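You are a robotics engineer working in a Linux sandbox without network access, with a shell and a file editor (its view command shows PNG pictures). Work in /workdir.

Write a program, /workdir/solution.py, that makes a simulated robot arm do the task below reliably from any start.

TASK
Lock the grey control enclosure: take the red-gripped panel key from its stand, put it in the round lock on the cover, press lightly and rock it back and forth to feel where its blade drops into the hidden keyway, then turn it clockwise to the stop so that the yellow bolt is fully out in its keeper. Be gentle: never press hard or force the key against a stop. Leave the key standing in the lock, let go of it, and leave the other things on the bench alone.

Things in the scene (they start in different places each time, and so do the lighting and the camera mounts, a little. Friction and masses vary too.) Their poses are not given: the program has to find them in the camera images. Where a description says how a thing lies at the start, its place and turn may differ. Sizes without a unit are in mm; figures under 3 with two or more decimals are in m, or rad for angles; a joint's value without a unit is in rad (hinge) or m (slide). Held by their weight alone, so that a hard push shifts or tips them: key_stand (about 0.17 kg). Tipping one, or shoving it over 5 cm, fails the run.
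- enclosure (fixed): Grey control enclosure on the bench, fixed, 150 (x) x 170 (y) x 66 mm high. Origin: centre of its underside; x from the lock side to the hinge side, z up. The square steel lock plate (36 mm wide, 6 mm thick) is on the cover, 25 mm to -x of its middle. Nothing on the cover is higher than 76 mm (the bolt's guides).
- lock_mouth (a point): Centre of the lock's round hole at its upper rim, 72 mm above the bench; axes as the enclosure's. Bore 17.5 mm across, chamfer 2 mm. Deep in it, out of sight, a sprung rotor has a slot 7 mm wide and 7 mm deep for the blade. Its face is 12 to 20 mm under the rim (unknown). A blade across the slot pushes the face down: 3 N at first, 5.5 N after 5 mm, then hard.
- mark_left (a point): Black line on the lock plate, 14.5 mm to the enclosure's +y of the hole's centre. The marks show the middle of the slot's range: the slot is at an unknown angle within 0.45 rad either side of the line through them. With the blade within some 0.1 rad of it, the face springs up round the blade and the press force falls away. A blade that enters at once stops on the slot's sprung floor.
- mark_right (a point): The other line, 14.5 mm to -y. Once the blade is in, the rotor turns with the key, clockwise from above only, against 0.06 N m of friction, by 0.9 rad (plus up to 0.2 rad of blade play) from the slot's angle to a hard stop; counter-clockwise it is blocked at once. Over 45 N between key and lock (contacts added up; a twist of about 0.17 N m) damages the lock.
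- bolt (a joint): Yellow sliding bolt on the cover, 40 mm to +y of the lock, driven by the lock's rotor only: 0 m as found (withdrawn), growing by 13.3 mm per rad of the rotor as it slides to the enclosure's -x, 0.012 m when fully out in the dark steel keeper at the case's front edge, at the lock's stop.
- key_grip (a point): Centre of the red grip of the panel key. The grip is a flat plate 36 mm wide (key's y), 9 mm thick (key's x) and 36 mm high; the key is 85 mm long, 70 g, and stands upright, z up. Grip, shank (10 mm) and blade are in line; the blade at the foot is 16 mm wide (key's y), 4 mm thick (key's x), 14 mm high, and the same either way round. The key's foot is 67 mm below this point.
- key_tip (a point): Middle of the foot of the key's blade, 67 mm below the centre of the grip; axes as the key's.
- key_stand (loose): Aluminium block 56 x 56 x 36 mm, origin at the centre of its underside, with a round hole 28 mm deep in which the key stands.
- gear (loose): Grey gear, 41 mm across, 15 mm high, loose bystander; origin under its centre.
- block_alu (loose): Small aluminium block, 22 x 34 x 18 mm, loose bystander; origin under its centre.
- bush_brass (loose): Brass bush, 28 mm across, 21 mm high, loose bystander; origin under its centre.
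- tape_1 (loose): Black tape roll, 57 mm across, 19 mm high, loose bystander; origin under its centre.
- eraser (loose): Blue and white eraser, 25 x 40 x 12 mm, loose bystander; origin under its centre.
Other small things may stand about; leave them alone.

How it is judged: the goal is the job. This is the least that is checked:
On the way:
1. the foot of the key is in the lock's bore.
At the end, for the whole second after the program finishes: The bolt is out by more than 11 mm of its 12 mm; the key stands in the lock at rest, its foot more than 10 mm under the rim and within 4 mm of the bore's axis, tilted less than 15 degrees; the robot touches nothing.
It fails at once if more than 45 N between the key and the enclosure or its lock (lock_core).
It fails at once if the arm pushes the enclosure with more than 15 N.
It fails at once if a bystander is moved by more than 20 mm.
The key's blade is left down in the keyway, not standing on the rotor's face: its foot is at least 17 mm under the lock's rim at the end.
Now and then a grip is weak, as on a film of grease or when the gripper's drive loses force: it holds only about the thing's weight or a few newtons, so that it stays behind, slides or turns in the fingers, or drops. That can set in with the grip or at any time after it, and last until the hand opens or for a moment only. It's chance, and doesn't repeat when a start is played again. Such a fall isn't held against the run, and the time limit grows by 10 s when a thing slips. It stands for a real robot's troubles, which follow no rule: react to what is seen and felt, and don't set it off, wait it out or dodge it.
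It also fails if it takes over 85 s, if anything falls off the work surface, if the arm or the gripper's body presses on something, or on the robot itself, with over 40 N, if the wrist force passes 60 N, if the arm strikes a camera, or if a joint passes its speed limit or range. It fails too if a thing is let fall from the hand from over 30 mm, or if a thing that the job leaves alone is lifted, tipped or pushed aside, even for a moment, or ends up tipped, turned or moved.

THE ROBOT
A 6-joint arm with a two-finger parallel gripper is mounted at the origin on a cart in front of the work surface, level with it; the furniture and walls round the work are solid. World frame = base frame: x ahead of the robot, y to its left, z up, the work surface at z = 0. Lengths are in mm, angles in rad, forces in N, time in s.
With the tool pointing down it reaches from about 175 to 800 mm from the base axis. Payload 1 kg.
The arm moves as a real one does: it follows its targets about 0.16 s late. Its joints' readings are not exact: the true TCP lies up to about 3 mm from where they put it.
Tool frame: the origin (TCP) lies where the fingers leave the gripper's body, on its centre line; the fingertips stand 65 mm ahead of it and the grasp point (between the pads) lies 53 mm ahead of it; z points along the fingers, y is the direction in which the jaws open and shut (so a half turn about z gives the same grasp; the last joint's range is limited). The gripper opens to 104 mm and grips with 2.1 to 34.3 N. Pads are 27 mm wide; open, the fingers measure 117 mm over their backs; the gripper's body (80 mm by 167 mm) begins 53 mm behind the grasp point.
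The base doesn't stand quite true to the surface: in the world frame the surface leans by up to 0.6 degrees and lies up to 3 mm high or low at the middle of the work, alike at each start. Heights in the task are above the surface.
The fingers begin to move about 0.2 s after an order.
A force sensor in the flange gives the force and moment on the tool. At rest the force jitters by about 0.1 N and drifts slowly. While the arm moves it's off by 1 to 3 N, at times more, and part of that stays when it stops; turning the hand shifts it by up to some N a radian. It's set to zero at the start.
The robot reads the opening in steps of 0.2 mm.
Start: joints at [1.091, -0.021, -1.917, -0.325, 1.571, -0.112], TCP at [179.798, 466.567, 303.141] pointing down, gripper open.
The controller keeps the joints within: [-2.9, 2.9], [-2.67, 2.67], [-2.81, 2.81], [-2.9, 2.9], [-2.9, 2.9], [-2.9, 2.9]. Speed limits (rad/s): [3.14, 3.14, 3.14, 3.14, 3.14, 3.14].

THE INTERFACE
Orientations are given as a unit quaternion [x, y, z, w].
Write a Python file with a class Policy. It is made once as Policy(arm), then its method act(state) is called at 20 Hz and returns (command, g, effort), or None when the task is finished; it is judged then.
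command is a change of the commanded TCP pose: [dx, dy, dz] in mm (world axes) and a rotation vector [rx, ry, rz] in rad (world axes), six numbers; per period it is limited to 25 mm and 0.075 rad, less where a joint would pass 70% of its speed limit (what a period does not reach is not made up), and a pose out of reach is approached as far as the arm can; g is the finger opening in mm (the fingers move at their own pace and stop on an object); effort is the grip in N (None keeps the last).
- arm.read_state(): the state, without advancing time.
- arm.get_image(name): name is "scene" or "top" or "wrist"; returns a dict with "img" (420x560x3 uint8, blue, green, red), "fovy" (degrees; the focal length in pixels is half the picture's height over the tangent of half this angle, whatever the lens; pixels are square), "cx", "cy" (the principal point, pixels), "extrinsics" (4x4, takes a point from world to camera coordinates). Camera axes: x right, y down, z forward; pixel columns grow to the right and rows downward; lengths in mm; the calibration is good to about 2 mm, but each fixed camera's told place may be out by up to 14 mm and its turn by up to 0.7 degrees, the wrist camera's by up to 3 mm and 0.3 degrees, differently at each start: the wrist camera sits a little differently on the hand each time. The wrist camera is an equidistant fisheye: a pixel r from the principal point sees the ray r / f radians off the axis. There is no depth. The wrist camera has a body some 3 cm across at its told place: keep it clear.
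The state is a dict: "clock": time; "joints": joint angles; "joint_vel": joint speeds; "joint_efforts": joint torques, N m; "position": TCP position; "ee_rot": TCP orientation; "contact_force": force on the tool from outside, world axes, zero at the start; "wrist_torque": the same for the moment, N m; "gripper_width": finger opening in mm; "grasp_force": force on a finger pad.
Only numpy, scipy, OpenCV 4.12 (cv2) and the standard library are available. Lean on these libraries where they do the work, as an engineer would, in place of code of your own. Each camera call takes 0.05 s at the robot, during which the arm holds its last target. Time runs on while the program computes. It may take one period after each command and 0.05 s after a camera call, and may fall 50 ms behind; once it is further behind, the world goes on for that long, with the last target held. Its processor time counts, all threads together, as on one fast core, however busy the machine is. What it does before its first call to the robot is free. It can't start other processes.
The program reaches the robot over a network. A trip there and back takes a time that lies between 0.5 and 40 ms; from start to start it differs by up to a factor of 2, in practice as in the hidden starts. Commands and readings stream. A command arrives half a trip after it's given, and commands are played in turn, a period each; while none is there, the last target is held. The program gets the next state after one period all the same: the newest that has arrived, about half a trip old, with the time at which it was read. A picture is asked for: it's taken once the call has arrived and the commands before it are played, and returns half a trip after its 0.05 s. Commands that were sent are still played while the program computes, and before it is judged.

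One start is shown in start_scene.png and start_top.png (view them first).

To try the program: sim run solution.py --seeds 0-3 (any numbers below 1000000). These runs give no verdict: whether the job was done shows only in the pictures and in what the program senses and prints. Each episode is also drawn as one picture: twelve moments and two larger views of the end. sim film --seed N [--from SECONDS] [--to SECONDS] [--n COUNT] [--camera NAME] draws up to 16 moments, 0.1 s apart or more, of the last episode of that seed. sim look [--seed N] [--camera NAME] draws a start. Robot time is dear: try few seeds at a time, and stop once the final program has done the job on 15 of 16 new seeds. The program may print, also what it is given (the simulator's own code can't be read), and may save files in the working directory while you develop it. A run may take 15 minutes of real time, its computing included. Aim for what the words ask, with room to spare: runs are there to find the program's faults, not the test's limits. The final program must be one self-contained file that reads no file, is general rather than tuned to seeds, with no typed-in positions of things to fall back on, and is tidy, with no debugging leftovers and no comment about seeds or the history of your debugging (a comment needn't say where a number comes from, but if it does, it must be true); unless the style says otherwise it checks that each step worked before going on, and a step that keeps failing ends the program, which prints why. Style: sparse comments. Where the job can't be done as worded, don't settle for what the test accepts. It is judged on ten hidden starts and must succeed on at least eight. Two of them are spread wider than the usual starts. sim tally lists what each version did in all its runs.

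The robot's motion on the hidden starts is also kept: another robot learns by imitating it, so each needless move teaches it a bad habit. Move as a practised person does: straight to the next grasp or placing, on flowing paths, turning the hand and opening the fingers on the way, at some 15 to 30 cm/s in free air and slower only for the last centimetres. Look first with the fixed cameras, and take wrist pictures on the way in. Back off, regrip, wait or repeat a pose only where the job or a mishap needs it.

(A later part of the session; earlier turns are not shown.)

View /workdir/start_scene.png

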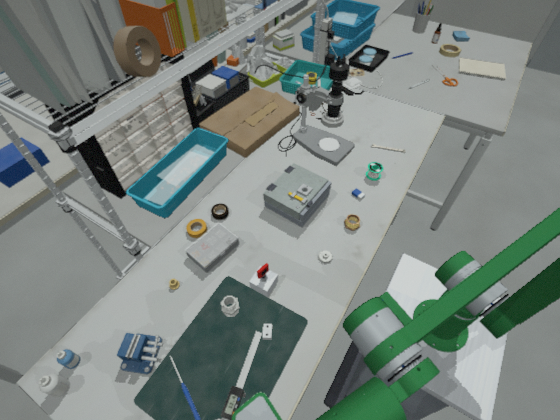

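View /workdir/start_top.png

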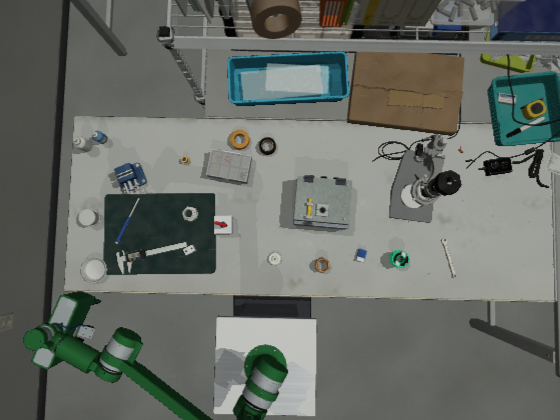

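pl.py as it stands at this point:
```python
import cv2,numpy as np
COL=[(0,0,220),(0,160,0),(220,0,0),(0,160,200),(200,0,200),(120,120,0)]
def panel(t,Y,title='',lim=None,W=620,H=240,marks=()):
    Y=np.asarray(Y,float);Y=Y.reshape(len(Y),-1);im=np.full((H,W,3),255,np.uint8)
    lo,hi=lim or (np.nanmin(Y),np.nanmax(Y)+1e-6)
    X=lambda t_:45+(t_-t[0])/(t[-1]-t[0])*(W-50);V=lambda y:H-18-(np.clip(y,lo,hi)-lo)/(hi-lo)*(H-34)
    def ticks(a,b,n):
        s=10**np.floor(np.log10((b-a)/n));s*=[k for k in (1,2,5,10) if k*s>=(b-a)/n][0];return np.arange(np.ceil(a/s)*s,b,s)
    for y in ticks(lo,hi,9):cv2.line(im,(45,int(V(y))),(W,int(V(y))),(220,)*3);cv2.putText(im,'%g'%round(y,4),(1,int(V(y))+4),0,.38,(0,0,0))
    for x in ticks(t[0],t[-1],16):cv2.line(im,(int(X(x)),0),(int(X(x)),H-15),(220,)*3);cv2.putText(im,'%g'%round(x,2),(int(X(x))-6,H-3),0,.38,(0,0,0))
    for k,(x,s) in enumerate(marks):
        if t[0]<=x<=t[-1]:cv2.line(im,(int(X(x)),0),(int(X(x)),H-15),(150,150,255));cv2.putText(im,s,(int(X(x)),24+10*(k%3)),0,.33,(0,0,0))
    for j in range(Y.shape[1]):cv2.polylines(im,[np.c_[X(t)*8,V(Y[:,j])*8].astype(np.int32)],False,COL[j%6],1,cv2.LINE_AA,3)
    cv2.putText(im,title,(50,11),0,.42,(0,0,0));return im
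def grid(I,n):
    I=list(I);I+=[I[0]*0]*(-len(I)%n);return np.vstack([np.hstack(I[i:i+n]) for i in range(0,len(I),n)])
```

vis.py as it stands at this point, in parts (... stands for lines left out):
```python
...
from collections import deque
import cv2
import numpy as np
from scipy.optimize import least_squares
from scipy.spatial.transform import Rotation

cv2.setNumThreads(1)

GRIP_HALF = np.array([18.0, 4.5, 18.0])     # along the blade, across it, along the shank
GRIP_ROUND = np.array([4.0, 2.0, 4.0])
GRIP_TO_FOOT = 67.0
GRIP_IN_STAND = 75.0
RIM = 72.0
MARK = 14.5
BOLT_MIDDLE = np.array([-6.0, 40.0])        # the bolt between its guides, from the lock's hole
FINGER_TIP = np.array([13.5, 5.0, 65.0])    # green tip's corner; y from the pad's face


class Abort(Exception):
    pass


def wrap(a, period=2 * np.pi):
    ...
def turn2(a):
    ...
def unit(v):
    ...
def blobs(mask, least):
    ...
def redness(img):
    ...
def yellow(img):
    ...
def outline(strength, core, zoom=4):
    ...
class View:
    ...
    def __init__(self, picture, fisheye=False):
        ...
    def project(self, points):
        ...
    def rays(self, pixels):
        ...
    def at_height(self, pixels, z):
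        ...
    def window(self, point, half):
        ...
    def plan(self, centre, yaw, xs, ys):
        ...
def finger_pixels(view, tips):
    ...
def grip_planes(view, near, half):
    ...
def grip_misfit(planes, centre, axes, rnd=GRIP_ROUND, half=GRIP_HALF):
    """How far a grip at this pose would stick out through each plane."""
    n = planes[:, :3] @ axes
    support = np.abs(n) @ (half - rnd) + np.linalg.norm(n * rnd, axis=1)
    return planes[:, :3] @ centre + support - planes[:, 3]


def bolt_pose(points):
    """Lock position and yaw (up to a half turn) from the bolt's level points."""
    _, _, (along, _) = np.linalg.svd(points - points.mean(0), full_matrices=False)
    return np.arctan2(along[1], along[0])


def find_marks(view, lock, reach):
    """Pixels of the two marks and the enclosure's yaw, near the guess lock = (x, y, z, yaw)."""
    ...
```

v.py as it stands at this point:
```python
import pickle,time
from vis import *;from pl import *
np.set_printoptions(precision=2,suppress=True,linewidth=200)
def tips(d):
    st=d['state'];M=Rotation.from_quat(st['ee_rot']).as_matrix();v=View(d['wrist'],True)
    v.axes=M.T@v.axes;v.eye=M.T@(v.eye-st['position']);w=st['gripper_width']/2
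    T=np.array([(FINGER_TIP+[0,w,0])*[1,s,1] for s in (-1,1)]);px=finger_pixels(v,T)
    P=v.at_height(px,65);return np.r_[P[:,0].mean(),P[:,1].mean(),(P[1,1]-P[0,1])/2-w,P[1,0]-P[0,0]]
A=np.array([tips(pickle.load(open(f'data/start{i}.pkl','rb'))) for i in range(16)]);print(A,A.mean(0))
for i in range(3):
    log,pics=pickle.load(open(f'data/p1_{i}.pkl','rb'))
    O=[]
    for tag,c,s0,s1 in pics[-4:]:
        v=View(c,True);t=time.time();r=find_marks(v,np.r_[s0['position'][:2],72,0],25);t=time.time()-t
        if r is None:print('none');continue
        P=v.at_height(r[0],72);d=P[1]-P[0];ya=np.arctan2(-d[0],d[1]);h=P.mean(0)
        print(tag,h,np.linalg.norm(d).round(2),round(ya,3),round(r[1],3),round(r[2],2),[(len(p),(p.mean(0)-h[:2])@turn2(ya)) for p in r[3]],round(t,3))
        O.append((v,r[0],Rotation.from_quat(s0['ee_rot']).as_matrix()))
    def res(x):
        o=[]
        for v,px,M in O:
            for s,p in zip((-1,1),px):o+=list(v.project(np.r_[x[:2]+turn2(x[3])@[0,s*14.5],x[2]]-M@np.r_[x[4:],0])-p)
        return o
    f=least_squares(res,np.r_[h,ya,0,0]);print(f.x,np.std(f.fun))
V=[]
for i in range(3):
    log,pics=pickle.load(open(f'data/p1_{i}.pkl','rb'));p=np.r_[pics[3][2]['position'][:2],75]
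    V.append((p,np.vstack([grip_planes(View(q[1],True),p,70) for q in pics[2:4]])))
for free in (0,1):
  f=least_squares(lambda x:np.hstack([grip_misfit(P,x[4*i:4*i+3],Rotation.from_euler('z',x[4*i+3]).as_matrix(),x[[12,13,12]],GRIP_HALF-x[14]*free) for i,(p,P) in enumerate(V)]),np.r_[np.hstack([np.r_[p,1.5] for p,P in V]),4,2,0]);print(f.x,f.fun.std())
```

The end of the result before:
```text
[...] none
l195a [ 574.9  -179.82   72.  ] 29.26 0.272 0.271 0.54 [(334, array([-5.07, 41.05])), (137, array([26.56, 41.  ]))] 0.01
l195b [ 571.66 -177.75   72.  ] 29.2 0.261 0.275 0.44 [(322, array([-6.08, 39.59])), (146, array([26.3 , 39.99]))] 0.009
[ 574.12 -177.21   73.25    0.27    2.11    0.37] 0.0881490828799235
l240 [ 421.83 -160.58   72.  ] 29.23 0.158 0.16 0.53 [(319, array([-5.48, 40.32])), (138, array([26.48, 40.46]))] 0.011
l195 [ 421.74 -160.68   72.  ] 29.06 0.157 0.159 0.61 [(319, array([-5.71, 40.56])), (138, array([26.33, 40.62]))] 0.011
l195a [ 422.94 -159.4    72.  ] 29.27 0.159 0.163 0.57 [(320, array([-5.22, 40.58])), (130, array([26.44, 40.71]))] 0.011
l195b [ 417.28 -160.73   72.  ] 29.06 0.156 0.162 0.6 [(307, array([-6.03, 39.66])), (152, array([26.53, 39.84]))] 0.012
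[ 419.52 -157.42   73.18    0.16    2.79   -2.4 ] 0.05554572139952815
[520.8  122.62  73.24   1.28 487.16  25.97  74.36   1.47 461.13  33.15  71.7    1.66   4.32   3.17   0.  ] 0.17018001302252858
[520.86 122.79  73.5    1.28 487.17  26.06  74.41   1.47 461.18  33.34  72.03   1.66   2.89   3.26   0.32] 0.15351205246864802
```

```bash
cd /workdir; python3 - <<'E'
s=open('vis.py').read()
s=s.replace("[4.0, 2.0, 4.0]","[4.0, 3.0, 4.0]").replace("[-6.0, 40.0]","[-5.5, 40.5]").replace("[13.5, 5.0, 65.0]","[11.7, 5.6, 65.0]")
s=s.replace('''def bolt_pose(points):
    """Lock position and yaw (up to a half turn) from the bolt's level points."""
''','''def long_axis(points):
''').replace("bolt_pose","long_axis")
s+='''

def in_reach(p):
    return 175 < np.hypot(p[0], p[1]) < 800 and p[0] > 150


def find_key_roughly(top, scene):
    """The red patch that both fixed cameras place at the height of a standing key's grip."""
    best, best_gap = None, 50.0
    others = [scene.at_height(p.mean(0), GRIP_IN_STAND)[0] for p in blobs(redness(scene.img)[1], 12)]
    for patch in blobs(redness(top.img)[1], 15):
        centre = top.at_height(patch.mean(0), GRIP_IN_STAND)[0]
        if len(patch) > 130 or not in_reach(centre):
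            continue
        gap = min([np.linalg.norm(centre - p) for p in others] + [49.0]) + abs(len(patch) - 40) / 5
        if best is None or gap < best_gap:
            best, best_gap = np.r_[centre, long_axis(top.at_height(patch, GRIP_IN_STAND)[:, :2])], gap
    return best


def find_lock_roughly(top):
    """A yellow bar with a dark hole beside it, as (x, y, z, yaw) of the lock."""
    mask = yellow(top.img)
    best, best_score = None, 0.15
    for patch in blobs(cv2.dilate(mask, np.ones((6, 6), np.uint8)), 60):
        patch = patch[mask[patch[:, 1], patch[:, 0]] > 0]
        points = top.at_height(patch, RIM)[:, :2]
        if len(points) < 12 or not in_reach(points.mean(0)):
            continue
        axis = long_axis(points)
        length, width = np.ptp(points @ turn2(axis), axis=0)
        if not (20 < length < 70 and width < 18):
            continue
        for yaw in (axis, axis + np.pi):
            guess = np.r_[points.mean(0) - turn2(yaw) @ [3, 40], RIM]
            img, grid = top.plan(guess, yaw, np.arange(-28.0, 29), np.arange(-24.0, 25))
            grey = img.mean(2).astype(np.float32)
            hole = cv2.blur(grey, (9, 9))
            ring = np.min([np.roll(cv2.blur(grey, (3, 3)), d, (0, 1))
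                           for d in ((13, 6), (-13, -6), (6, -13), (-6, 13))], 0)
            _, score, _, (col, row) = cv2.minMaxLoc((1 - hole / (ring + 1))[16:-16, 16:-16])
            if score > best_score:
                best, best_score = np.r_[grid[row + 16, col + 16], RIM, wrap(yaw)], score
    return best, best_score
'''
open('vis.py','w').write(s)
E
cat > v.py <<'E'
import pickle,time
from vis import *;from pl import *
np.set_printoptions(precision=2,suppress=True,linewidth=200)
I=[]
for i in range(16):
    d=pickle.load(open(f'data/start{i}.pkl','rb'));top,sc=View(d['top']),View(d['scene'])
    t=time.process_time();k=find_key_roughly(top,sc);l,s=find_lock_roughly(top);print(i,k,l,round(s,2),round(time.process_time()-t,3))
    a=np.arange(-50,50,.5)
    for p in (k,l):I.append(cv2.drawMarker(top.plan(p[:3],p[3],a,-a)[0],(100,100),(255,0,0),0,40))
cv2.imwrite('pics/a.png',grid(I,8))
E
python3 v.py
```

View /workdir/pics/a.png

```text
0 [525.33 127.3   75.     1.23] [ 391.4  -238.25   72.     -0.2 ] 0.6 0.038
1 [475.8   45.79  75.    -1.66] [ 563.96 -158.52   72.      0.28] 0.68 0.035
2 [468.55  42.35  75.    -1.47] [ 428.46 -150.62   72.      0.16] 0.76 0.033
3 [484.15  37.33  75.    -1.14] [ 586.92 -239.73   72.      0.06] 0.63 0.037
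4 [431.33 107.5   75.    -1.72] [ 529.61 -127.29   72.      0.12] 0.62 0.036
5 [426.23 122.33  75.    -1.18] [ 464.19 -214.56   72.      0.16] 0.75 0.055
6 [462.85 124.49  75.     2.44] [ 502.99 -139.47   72.     -0.08] 0.6 0.032
7 [521.11 133.96  75.    -2.17] [450.02 -40.91  72.    -0.16] 0.59 0.032
8 [475.34 117.86  75.    -1.99] [ 442.75 -173.39   72.     -0.26] 0.68 0.033
9 [439.56  75.49  75.     1.22] [ 520.72 -239.53   72.     -0.17] 0.74 0.031
10 [455.25 126.47  75.     1.59] [ 480.12 -267.15   72.      0.08] 0.61 0.029
11 [402.8  117.46  75.    -2.18] [ 567.44 -288.24   72.      0.23] 0.77 0.03
12 [467.39  77.67  75.    -2.1 ] [ 584.4  -194.78   72.      0.25] 0.69 0.029
13 [461.09 107.04  75.    -2.01] [462.21 -92.27  72.    -0.22] 0.59 0.035
14 [492.51 107.98  75.     1.69] [448.76 -48.48  72.    -0.14] 0.74 0.033
15 [523.77 143.95  75.    -1.66] [446.8  -73.71  72.    -0.02] 0.59 0.031
```

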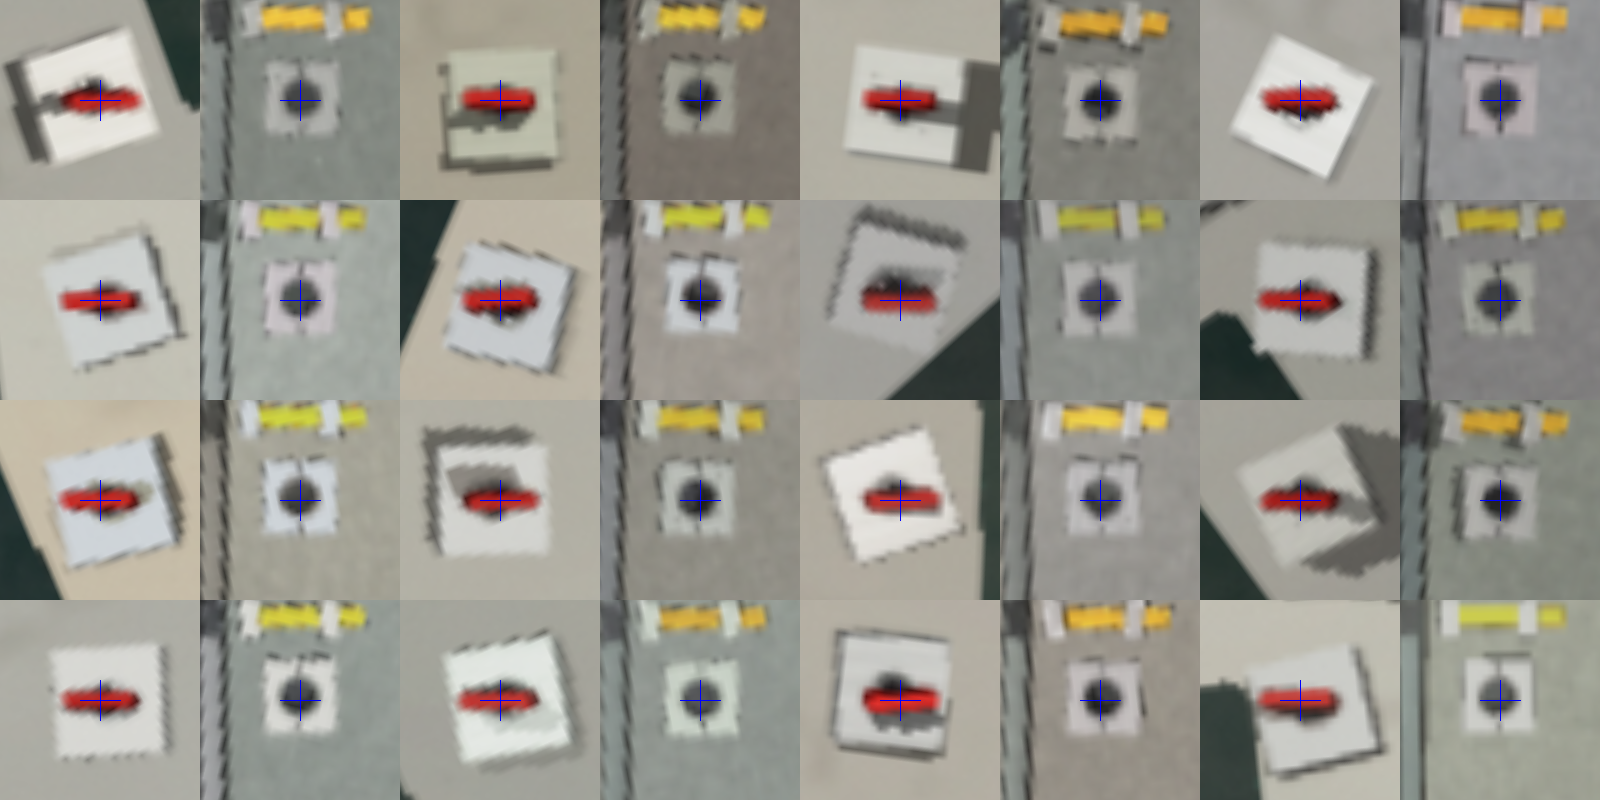

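```bash
cd /workdir; sed -i 's/    return best, best_score/    return best/' vis.py
cat > ctl.py <<'E'


DT = 0.05
START_TCP = np.array([179.798, 466.567, 303.141])
HOLD = 50.0


def hand_axes(yaw):
    c, s = np.cos(yaw), np.sin(yaw)
    return np.array([[c, s, 0], [s, -c, 0], [0, 0, -1.0]])


def upright(yaw):
    return Rotation.from_euler("z", yaw).as_matrix()


class Policy:
    def __init__(self, arm):
        self.arm = arm
        self.script = self.job()
        self.strokes = []
        self.opening, self.effort = 104.0, 20.0
        self.camera_shift = np.zeros(3)
        self.wrench = deque(maxlen=12)
        self.zero = np.zeros(6)

    def act(self, state):
        self.state = state
        self.axes = Rotation.from_quat(state["ee_rot"]).as_matrix()
        self.tcp = np.asarray(state["position"])
        self.wrench.append(np.r_[state["contact_force"], state["wrist_torque"]])
        try:
            return next(self.script, None)
        except Abort as why:
            print("Stopped:", why)
            return None

    def note(self, *a):
        pass

    @property
    def yaw(self):
        return self.pose[3] + wrap(np.arctan2(self.axes[1, 0], self.axes[0, 0]) - self.pose[3])

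    def goal(self):
        return self.pose + sum((sum(s) for s in self.strokes if s), np.zeros(4))

    def stroke(self, delta, speed=280.0, ramp=0.45):
        cruise = max(np.linalg.norm(delta[:3]) / speed, abs(delta[3]) / 1.1, ramp)
        bell = np.hanning(round(ramp / DT) + 2)[1:-1]
        shares = np.convolve(np.ones(round(cruise / DT)), bell)
        self.strokes.append(deque(np.outer(shares / shares.sum(), delta)))
        return len(shares)

    def aim(self, pose, **pace):
        return self.stroke(np.asarray(pose) - self.goal(), **pace)

    def tick(self, rate=(0, 0, 0, 0), count=1):
        for _ in range(count):
            step = DT * np.array(rate, float) + sum((s.popleft() for s in self.strokes), np.zeros(4))
            self.strokes = [s for s in self.strokes if s]
            self.pose = self.pose + step
            yield np.r_[step[:3], 0, 0, step[3]], self.opening, self.effort

    def finish(self, early=0):
        yield from self.tick(count=max([len(s) for s in self.strokes] + [0]) - early)

    def look(self):
        view = View(self.arm.get_image("wrist"), fisheye=True)
        view.eye = view.eye + view.axes @ self.camera_shift
        return view

    def calibrate_camera(self):
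        view = self.look()
        spread = FINGER_TIP + [0, self.state["gripper_width"] / 2, 0]
        tips = self.tcp + np.array([spread, spread * [1, -1, 1]]) @ self.axes.T
        seen = finger_pixels(view, tips)
        if seen is not None:
            fit = least_squares(lambda s: np.r_[(view.project(tips - view.axes @ s) - seen).ravel() / 0.4, s / 2], np.zeros(3))
            self.camera_shift = fit.x
            self.note('cam', self.axes.T @ view.axes @ fit.x, fit.fun)

    def load(self, n=2):
        return np.mean(list(self.wrench)[-n:], 0) - self.zero

    def see_key(self, key, half):
        planes = grip_planes(self.look(), key[:3], half)
        fit = least_squares(lambda k: np.r_[grip_misfit(planes, k[:3], upright(k[3])), (k[2] - GRIP_IN_STAND) / 2], key, method='lm')
        self.note('key', fit.x, fit.fun.std())
        return fit.x

    def see_lock(self, lock, reach):
        view = self.look()
        r = find_marks(view, lock, reach)
        if r is None:
            self.note('no lock')
            return lock
        self.sights.append((view, r[0], r[1]))
        def misfit(k):
            marks = np.c_[k[:2] + np.outer([-MARK, MARK], turn2(k[3])[:, 1]), [k[2]] * 2]
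            return np.r_[np.ravel([v.project(marks) - px for v, px, _ in self.sights]) / 0.2, (k[2] - RIM) / 3]
        fit = least_squares(misfit, lock, method='lm')
        self.note('lock', fit.x, fit.fun, r[2])
        return fit.x

    def job(self):
        self.pose = np.r_[START_TCP, np.arctan2(self.axes[1, 0], self.axes[0, 0])]
        top, scene = View(self.arm.get_image("top")), View(self.arm.get_image("scene"))
        self.calibrate_camera()
        key, lock = find_key_roughly(top, scene), find_lock_roughly(top)
        key[3] = np.pi / 2 + wrap(key[3] - np.pi / 2, np.pi)
        rough = key.copy()
        self.aim(key + [0, 0, 150, 0])
        yield from self.finish(early=3)
        key = self.see_key(key, 80)
        self.aim(key + [0, 0, 110, 0], ramp=0.25)
        self.opening = 50.0
        yield from self.finish(early=0)
        key = self.see_key(key, 70)
        self.aim(key + [0, 0, HOLD, 0], speed=130, ramp=0.3)
        self.opening = 24.0
        yield from self.finish(early=0)
        yield from self.tick(count=2)
        self.opening = 0.0
        self.note('close')
        yield from self.tick(count=12)
        self.look()
        self.foot = (key[:3] - self.tcp) @ self.axes * [1, 0, 1] + [0, 0, GRIP_TO_FOOT]
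        self.note('foot', self.foot, (key[:3] - self.tcp) @ self.axes, self.state['gripper_width'])
        lock[:2] += key[:2] - rough[:2]
        self.stroke(np.array([0, 0, 115.0, 0]), speed=200, ramp=0.35)
        yield from self.tick(count=10)
        def over(h):
            yaw = lock[3] + np.pi / 2
            return np.r_[lock[:3] + [0, 0, h] - hand_axes(yaw) @ self.foot, yaw]
        self.aim(over(55))
        yield from self.finish(early=1)
        self.sights = []
        lock = self.see_lock(lock, 20)
        self.aim(over(35), ramp=0.2)
        yield from self.finish(early=-2)
        lock = self.see_lock(lock, 5)
        self.aim(over(6), ramp=0.2, speed=70)
        yield from self.finish(early=3)
        depth = lambda: lock[2] - (self.tcp + self.axes @ self.foot)[2]
        while depth() < -3:
            yield from self.tick((0, 0, -8, 0))
        self.zero = np.mean(list(self.wrench)[-8:], 0)
        self.note('enter', self.tcp + self.axes @ self.foot - lock[:3])
        while self.load(2)[2] < 2.0 and depth() < 30:
            yield from self.tick((0, 0, -8, 0))
        self.note('touch', depth())
        yield from self.tick(count=8)
        self.look()
        self.note('rest', depth(), self.load(5))
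        if depth() < 9:
            return
        z0 = self.load(5)
        self.effort = EFFORT
        yaw0 = self.pose[3]
        while self.pose[3] < yaw0 + 0.42 and self.load(3)[2] > 0.45 * z0[2] and self.load(2)[5] - z0[5] > -0.05:
            yield from self.tick((0, 0, 0, 0.3))
        self.note('ccw', self.yaw - yaw0, self.load(3))
        while self.pose[3] > yaw0 - 1.7 and self.load(2)[5] - z0[5] < 0.11:
            yield from self.tick((0, 0, 0, -0.25))
        self.note('cw', self.yaw - yaw0, self.load(3))
        yield from self.tick(count=6)
        yield from self.tick((0, 0, 0, 0.1), 10)
        self.look()
        self.opening = 30.0
        yield from self.tick(count=8)
        self.stroke(np.array([0, 0, 60.0, 0]))
        yield from self.finish(early=-3)
        self.look()
E
cat > dbg.py <<'E'


import pickle as _pk, time as _tm, traceback as _tb
np.set_printoptions(precision=2, suppress=True, linewidth=200)
class _Arm:
    def __init__(s, arm, o): s.a, s.o = arm, o
    def read_state(s): return s.a.read_state()
    def get_image(s, n):
        p = s.a.get_image(n); s.o.pics.append((n, p, s.o.state)); return p
_Base = Policy
class Policy(_Base):
    def __init__(s, arm):
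        s.pics, s.log, s.notes = [], [], []
        super().__init__(_Arm(arm, s))
    def note(s, *a):
        t = s.state['clock']; s.notes.append((t, a[0]))
        print('%.2f' % t, *[round(float(x), 3) if isinstance(x, (float, np.floating)) else x for x in a])
    def act(s, st):
        t = _tm.process_time()
        try: r = super().act(st)
        except Exception: print(_tb.format_exc()); r = None
        s.log.append(dict(st, pose=s.pose.copy(), zero=s.zero.copy(), cpu=_tm.process_time() - t, g=s.opening, eff=s.effort))
        if r is None:
            fn = '/workdir/data/r_%d.pkl' % _tm.time_ns()
            _pk.dump(dict(log=s.log, pics=s.pics, notes=s.notes, shift=s.camera_shift), open(fn, 'wb')); print('FILE', fn)
        return r
E
cat > run.py <<'E'
import sys,subprocess,re,os
o=subprocess.run(['sim','run',sys.argv[1],'--seeds',sys.argv[2]],capture_output=True,text=True);o=o.stdout+o.stderr
for l in o.splitlines():
    m=re.match(r'seed (\d+):',l)
    if m:seed=m.group(1)
    if 'FILE' in l:os.rename(l.split()[-1],f'data/run{seed}.pkl')
    else:print(l)
E
cat > plot.py <<'E'
import pickle,sys
from pl import *
from scipy.spatial.transform import Rotation as R
P=[];t0=sys.argv[1]
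for sd in sys.argv[2:]:
    d=pickle.load(open(f'data/run{sd}.pkl','rb'));log=d['log']
    ts=[t for t,n in d['notes'] if n==t0];ts=ts[0]-1 if ts else float(t0) if t0[0].isdigit() else 0
    log=[s for s in log if s['clock']>ts];g=lambda k:np.array([s[k] for s in log]);t=g('clock')
    M=R.from_quat(g('ee_rot')).as_matrix();yaw=np.unwrap(np.arctan2(M[:,1,0],M[:,0,0]));z=g('zero')[-1];k=dict(marks=d['notes'],H=200)
    P.append(np.vstack([panel(t,g('contact_force')-z[:3],f'{sd} F',**k),panel(t,g('wrist_torque')[:,:2]-z[3:5],'Mxy',**k),panel(t,np.c_[g('wrist_torque')[:,2]-z[5],-g('joint_efforts')[:,5]*-1],'Mz,tau6',**k),panel(t,g('position')-g('pose')[:,:3],'err',(-3,3),**k),panel(t,np.c_[yaw,g('pose')[:,3],(g('position')[:,2]-165)/10],'yaw,z',(-.5,2.5),**k),panel(t,np.c_[g('gripper_width'),g('grasp_force')],'w,f',(0,25),**k)]))
cv2.imwrite('pics/b.png',np.hstack(P))
E
(cat vis.py; echo "EFFORT=20."; cat ctl.py dbg.py) > dev.py; python3 run.py dev.py 0-2; python3 plot.py enter 0 1 2
```

View /workdir/pics/b.png

```text
seed 0: ran (24.15 s, 0.09 s of it while the program computed)
  peaks (forces smoothed over 0.04 s; joint_speed as a share of its limit): {'wrist_N': 3.25, 'joint_speed': 0.22}
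  printed:
    0.00 cam [ 2.43 -2.08  0.54] [-0.02  0.91 -0.04 -1.1  -1.04 -1.24 -0.1 ]
    2.17 key [518.7  125.24  72.69   1.28] 0.203
    2.67 key [518.76 125.1   72.84   1.28] 0.189
    3.54 close
    4.14 foot [ -0.07   0.   117.28] [-0.07 -0.19 50.28] 8.904
    6.45 lock [ 388.28 -241.06   74.31   -0.2 ] [ 0.   -0.41  0.    0.38  0.77] 0.492
    6.96 lock [ 388.45 -240.75   75.21   -0.2 ] [ 0.45 -0.12 -0.13  0.07 -0.43 -0.4   0.12  0.41  1.07] 0.537
    8.03 enter [ 0.08 -0.03  2.57]
    10.62 touch 17.587
    11.03 rest 18.799 [ 0.07 -0.53  3.66 -0.05 -0.06  0.01]
    12.54 ccw 0.386 [-1.99 -0.12  4.08 -0.    0.07 -0.  ]
    20.44 cw -1.502 [ 6.42 -7.41 -0.38 -0.64 -0.48  0.12]
seed 1: ran (21.21 s)
  peaks (forces smoothed over 0.04 s; joint_speed as a share of its limit): {'wrist_N': 3.03, 'joint_speed': 0.28}
  printed:
    0.00 cam [2.02 0.89 0.22] [ 0.11  1.68  0.04 -1.9   0.44 -1.   -0.19]
    2.27 key [488.14  27.84  73.55   1.47] 0.158
    2.77 key [487.89  27.72  73.57   1.47] 0.145
    3.64 close
    4.24 foot [ -0.06   0.   117.26] [-0.06 -0.2  50.26] 8.904
    5.95 lock [ 574.6  -177.33   72.68    0.27] [-0.   -0.12  0.    0.11  0.23] 0.497
    6.46 lock [ 574.58 -177.1    73.45    0.27] [-0.13  0.46 -0.26  0.22  0.13 -0.79  0.24  0.15  0.48] 0.482
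    7.53 enter [ 0.08 -0.05  2.61]
    10.78 touch 22.525
    11.18 rest 24.526 [ 1.31  0.35  2.02 -0.02 -0.04 -0.01]
    11.94 ccw 0.16 [-0.   -0.01  2.68 -0.07  0.17 -0.05]
    17.59 cw -1.165 [-2.6  -1.92  0.28  0.01  0.06  0.1 ]
seed 2: ran (20.77 s)
  peaks (forces smoothed over 0.04 s; joint_speed as a share of its limit): {'wrist_N': 5.99, 'joint_speed': 0.33}
  printed:
    0.00 cam [ 2.95 -1.78 -0.68] [ 0.05 -1.24 -0.25  1.18 -0.89 -1.31 -0.76]
    2.27 key [460.21  35.36  72.08   1.66] 0.269
    2.77 key [459.47  36.23  72.32   1.66] 0.228
    3.64 close
    4.24 foot [  0.07   0.   117.28] [ 0.07 -0.22 50.28] 8.904
    5.85 lock [ 420.15 -157.52   74.22    0.16] [-0.   -0.39  0.    0.37  0.74] 0.254
    6.37 lock [ 420.18 -156.8    75.44    0.16] [-0.22 -1.28  0.26 -1.41  0.2   1.54 -0.25  0.97  1.15] 0.528
    7.42 enter [ 0.1  -0.    2.57]
    10.72 touch 23.312
    11.12 rest 24.558 [ 0.09 -1.43  3.59 -0.16  0.14 -0.01]
    12.64 ccw 0.386 [ 1.22 -1.59  3.47 -0.31 -0.27 -0.01]
    17.14 cw -0.653 [-2.28 -5.18 -1.32 -1.02  0.52  0.1 ]
seed 0 drawn, picture: /workdir/pics/film_22_0.png
seed 1 drawn, picture: /workdir/pics/film_22_1.png
seed 2 drawn, picture: /workdir/pics/film_22_2.png
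3 run
```

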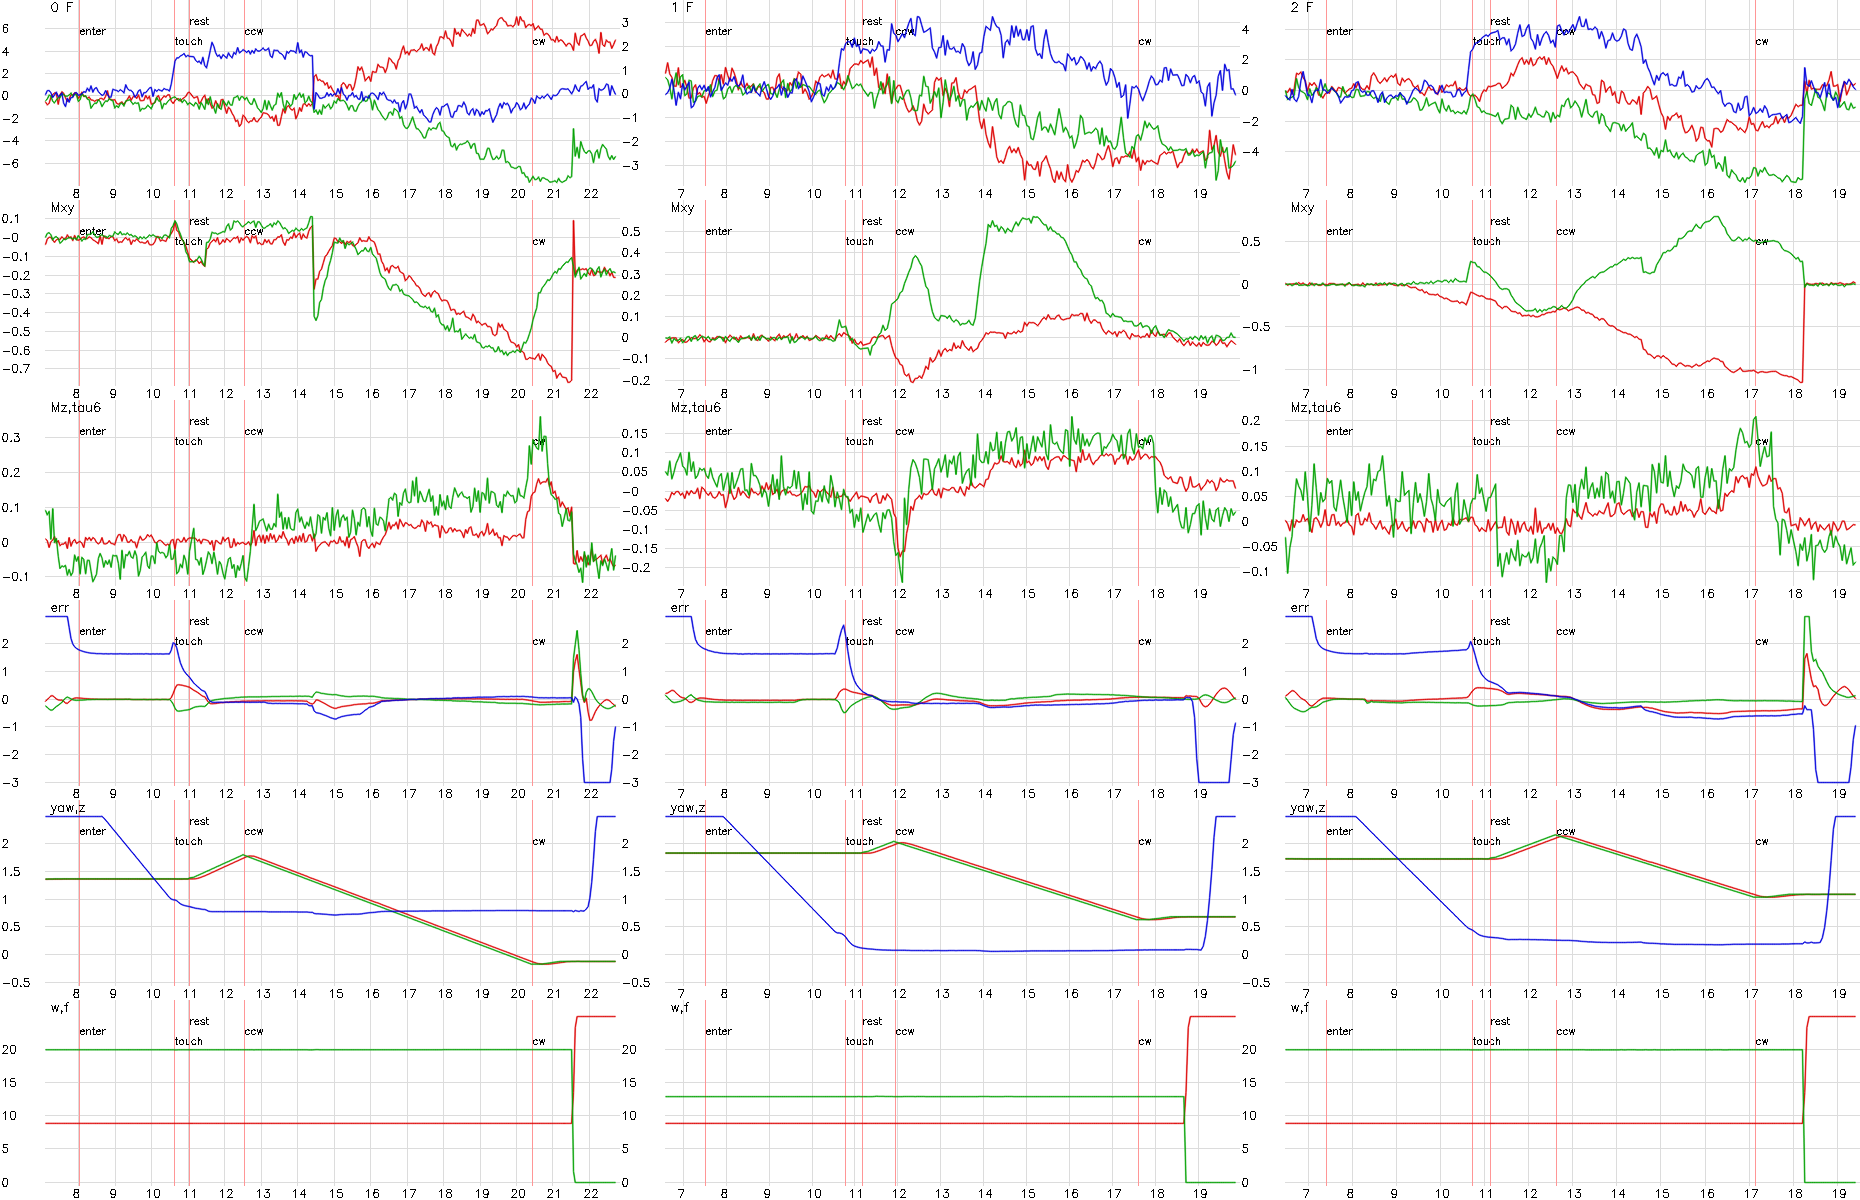

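```bash
cd /workdir; cat > v.py <<'E'
import pickle,time
from vis import *;from pl import *
np.set_printoptions(precision=3,suppress=True,linewidth=200)
I=[]
for i in range(3):
    d=pickle.load(open(f'data/run{i}.pkl','rb'))
    for n,p,s in d['pics'][5:]:I.append(cv2.resize(cv2.convertScaleAbs(p['img'][160:360,165:305],alpha=1.5),None,fx=2.3,fy=2.3,interpolation=cv2.INTER_CUBIC))
cv2.imwrite('pics/a.png',grid(I,6))
d=pickle.load(open(f'data/run0.pkl','rb'))
for s in d['log']:
    t=s['clock']
    if 14.25<t<14.6 or 16<t<16.7 or 20<t<21.2:
        M=Rotation.from_quat(s['ee_rot']).as_matrix();y=np.arctan2(M[1,0],M[0,0]);print('%.2f %.4f %.4f'%(t,y,y-s['pose'][3]),s['wrist_torque'],s['contact_force'],s['joint_vel'][5],s['gripper_width'],s['grasp_force'])
for i in range(3):
    d=pickle.load(open(f'data/run{i}.pkl','rb'));print([round(s['grasp_force'],1) for s in d['log'][62:90]],[round(s['gripper_width'],1) for s in d['log'][62:80]],sorted(round(s['cpu'],3) for s in d['log'])[-6:])
E
python3 v.py
```

View /workdir/pics/a.png

View /workdir/pics/film_22_0.png

```text
14.29 1.4038 0.0472 [0.045 0.115 0.018] [-1.553  0.691  2.772] 0.32826707104785174 8.904 19.973077476024628
14.34 1.3894 0.0452 [0.065 0.148 0.02 ] [-1.745  0.263  2.694] 0.23310012941323902 8.904 19.97249186038971
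14.39 1.3793 0.0476 [0.075 0.147 0.002] [-1.522  0.088  2.719] 0.1829469278089087 8.904 19.972131550312042
14.44 1.3668 0.0476 [-0.263 -0.384  0.022] [ 0.855 -0.767 -2.075] 0.5794666267014524 8.904 19.99087929725647
14.49 1.3532 0.0465 [-0.21  -0.407 -0.028] [ 1.051 -0.552 -0.596] 0.23408420476362374 8.904 19.99718427658081
14.54 1.3413 0.0472 [-0.21  -0.38  -0.016] [ 0.524 -0.936 -0.806] 0.23805664412103097 8.904 19.99532461166382
14.59 1.3292 0.0476 [-0.169 -0.311 -0.01 ] [ 0.606 -0.554 -1.102] 0.24006889362671072 8.904 19.99213546514511
16.04 0.9686 0.0494 [-0.007 -0.053 -0.005] [ 1.35  -0.543 -0.655] 0.24916283182228496 8.904 19.97555136680603
16.09 0.9561 0.0495 [-0.013 -0.062 -0.017] [ 1.282  0.328 -0.74 ] 0.240092172185418 8.904 19.97631311416626
16.14 0.9447 0.0506 [-0.042 -0.075 -0.001] [ 1.28  -0.132 -0.962] 0.2143689242635447 8.904 19.976997077465057
16.19 0.9347 0.0531 [-0.076 -0.11  -0.005] [ 1.978 -0.518 -1.234] 0.1811439174152369 8.904 19.978206753730774
16.24 0.9222 0.0530 [-0.076 -0.15  -0.008] [ 1.732 -0.722 -0.597] 0.26277191881262085 8.904 19.979747235774994
16.29 0.9090 0.0524 [-0.115 -0.172  0.003] [ 1.726 -1.009 -0.794] 0.2587741028644285 8.904 19.981514811515808
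16.34 0.8961 0.0519 [-0.132 -0.179  0.013] [ 1.673 -1.247 -0.565] 0.25676506464921306 8.904 19.982660114765167
16.39 0.8832 0.0516 [-0.165 -0.187  0.02 ] [ 1.229 -1.427 -0.843] 0.25466822451892535 8.904 19.983492493629456
16.44 0.8705 0.0513 [-0.15  -0.216  0.036] [ 1.683 -1.271 -1.226] 0.2518427063378168 8.904 19.98408615589142
16.49 0.8578 0.0511 [-0.176 -0.237  0.056] [ 2.542 -0.783 -1.289] 0.25307551918776555 8.904 19.98462438583374
16.54 0.8450 0.0508 [-0.142 -0.245  0.037] [ 2.424 -0.727 -1.295] 0.2536161466430046 8.904 19.984341859817505
16.59 0.8322 0.0506 [-0.137 -0.218  0.048] [ 2.132 -1.013 -1.527] 0.2529202966931369 8.904 19.984425902366638
16.64 0.8195 0.0504 [-0.148 -0.217  0.046] [ 2.064 -0.407 -1.258] 0.25222862334474927 8.904 19.98451977968216
16.69 0.8068 0.0502 [-0.151 -0.215  0.056] [ 1.553 -0.574 -1.551] 0.25129185054000364 8.904 19.98471289873123
20.04 -0.0315 0.0494 [-0.558 -0.566  0.02 ] [ 5.468 -5.602 -1.713] 0.2474579447530794 8.904 19.99507874250412
20.09 -0.0440 0.0494 [-0.593 -0.577  0.022] [ 6.258 -5.613 -2.137] 0.24819129469800635 8.904 19.99543458223343
20.14 -0.0565 0.0494 [-0.595 -0.552  0.011] [ 5.867 -6.216 -2.008] 0.2451260827578821 8.904 19.996352791786194
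20.19 -0.0687 0.0496 [-0.603 -0.523  0.011] [ 5.86  -6.165 -1.53 ] 0.2441437910125507 8.904 19.996764957904816
20.24 -0.0811 0.0498 [-0.637 -0.527  0.064] [ 5.259 -6.529 -2.063] 0.24898601767176062 8.904 19.99798446893692
20.29 -0.0935 0.0499 [-0.637 -0.507  0.087] [ 5.477 -6.536 -1.778] 0.2491531566553506 8.904 19.998929500579834
20.34 -0.1058 0.0500 [-0.628 -0.479  0.089] [ 5.54  -7.016 -1.647] 0.24563650140886484 8.904 20.000279545783997
20.39 -0.1183 0.0501 [-0.631 -0.446  0.13 ] [ 5.435 -6.752 -1.095] 0.24535915916882992 8.904 20.001574158668518
20.44 -0.1307 0.0376 [-0.632 -0.403  0.14 ] [ 5.613 -6.478 -1.215] 0.2456804205219455 8.904 20.0028795003891
20.49 -0.1430 0.0254 [-0.636 -0.37   0.143] [ 5.051 -6.776 -1.58 ] 0.22882041467556719 8.904 20.00546783208847
20.54 -0.1531 0.0152 [-0.621 -0.339  0.167] [ 5.272 -6.756 -0.911] 0.16994458447205615 8.904 20.0062894821167
20.59 -0.1600 0.0084 [-0.608 -0.259  0.181] [ 5.407 -6.55  -1.054] 0.10651514537199752 8.904 20.00637710094452
20.64 -0.1643 0.0041 [-0.643 -0.258  0.166] [ 5.109 -6.935 -1.146] 0.06510651502230705 8.904 20.00740259885788
20.69 -0.1669 0.0015 [-0.61  -0.233  0.17 ] [ 5.116 -6.627 -0.934] 0.03878282235684422 8.904 20.008191168308258
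20.74 -0.1684 -0.0050 [-0.623 -0.22   0.172] [ 4.58  -6.631 -1.078] 0.02257954129179945 8.904 20.009051263332367
20.79 -0.1692 -0.0109 [-0.635 -0.207  0.172] [ 4.718 -6.743 -0.871] 0.006215300605880102 8.904 20.00970482826233
20.84 -0.1693 -0.0159 [-0.656 -0.189  0.182] [ 4.713 -6.783 -0.752] 0.00030774118386257 8.904 20.010465681552887
20.89 -0.1677 -0.0193 [-0.671 -0.193  0.16 ] [ 4.497 -6.991 -0.985] -0.05415559026401972 8.904 20.010030269622803
20.94 -0.1644 -0.0211 [-0.674 -0.179  0.172] [ 4.164 -6.992 -1.221] -0.07239760582397148 8.904 20.00984698534012
20.99 -0.1604 -0.0221 [-0.703 -0.158  0.139] [ 4.2   -6.944 -0.826] -0.0842601050629141 8.904 20.009649395942688
21.04 -0.1560 -0.0227 [-0.696 -0.145  0.145] [ 3.976 -6.89  -0.879] -0.09088614841351991 8.904 20.0094473361969
21.09 -0.1513 -0.0230 [-0.738 -0.154  0.124] [ 4.47  -7.031 -0.836] -0.09521956725769441 8.904 20.009290874004364
21.14 -0.1465 -0.0232 [-0.718 -0.13   0.128] [ 3.992 -6.655 -0.616] -0.09690118794643607 8.904 20.009285509586334
21.19 -0.1416 -0.0232 [-0.712 -0.134  0.101] [ 4.161 -6.948 -0.314] -0.09816473185180523 8.904 20.009198784828186
[0.0, 0.0, 0.0, 0.0, 0.0, 0.0, 0.0, 0.0, 0.0, 9.2, 20.0, 20.0, 20.0, 20.0, 20.0, 20.0, 20.0, 20.0, 20.0, 20.0, 20.0, 20.0, 20.0, 20.0, 20.0, 20.0, 20.0, 20.0] [24.0, 24.0, 24.0, 24.0, 24.0, 24.0, 24.0, 24.0, 19.3, 8.9, 8.9, 8.9, 8.9, 8.9, 8.9, 8.9, 8.9, 8.9] [0.032, 0.059, 0.08, 0.114, 0.116, 0.808]
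[0.0, 0.0, 0.0, 0.0, 0.0, 0.0, 0.0, 0.0, 0.0, 0.0, 0.0, 10.2, 20.0, 20.0, 20.0, 17.5, 13.4, 13.0, 12.9, 12.9, 12.9, 12.9, 12.9, 12.9, 12.9, 12.9, 12.9, 12.9] [24.0, 24.0, 24.0, 24.0, 24.0, 24.0, 24.0, 24.0, 24.0, 24.0, 19.3, 8.9, 8.9, 8.9, 8.9, 8.9, 8.9, 8.9] [0.023, 0.023, 0.102, 0.108, 0.108, 0.87]
[0.0, 0.0, 0.0, 0.0, 0.0, 0.0, 0.0, 0.0, 0.0, 0.0, 0.0, 10.1, 20.0, 20.0, 20.0, 20.0, 20.0, 20.0, 20.0, 20.0, 20.0, 20.0, 20.0, 20.0, 20.0, 20.0, 20.0, 20.0] [24.0, 24.0, 24.0, 24.0, 24.0, 24.0, 24.0, 24.0, 24.0, 24.0, 19.3, 8.9, 8.9, 8.9, 8.9, 8.9, 8.9, 8.9] [0.011, 0.02, 0.023, 0.03, 0.032, 1.722]
```

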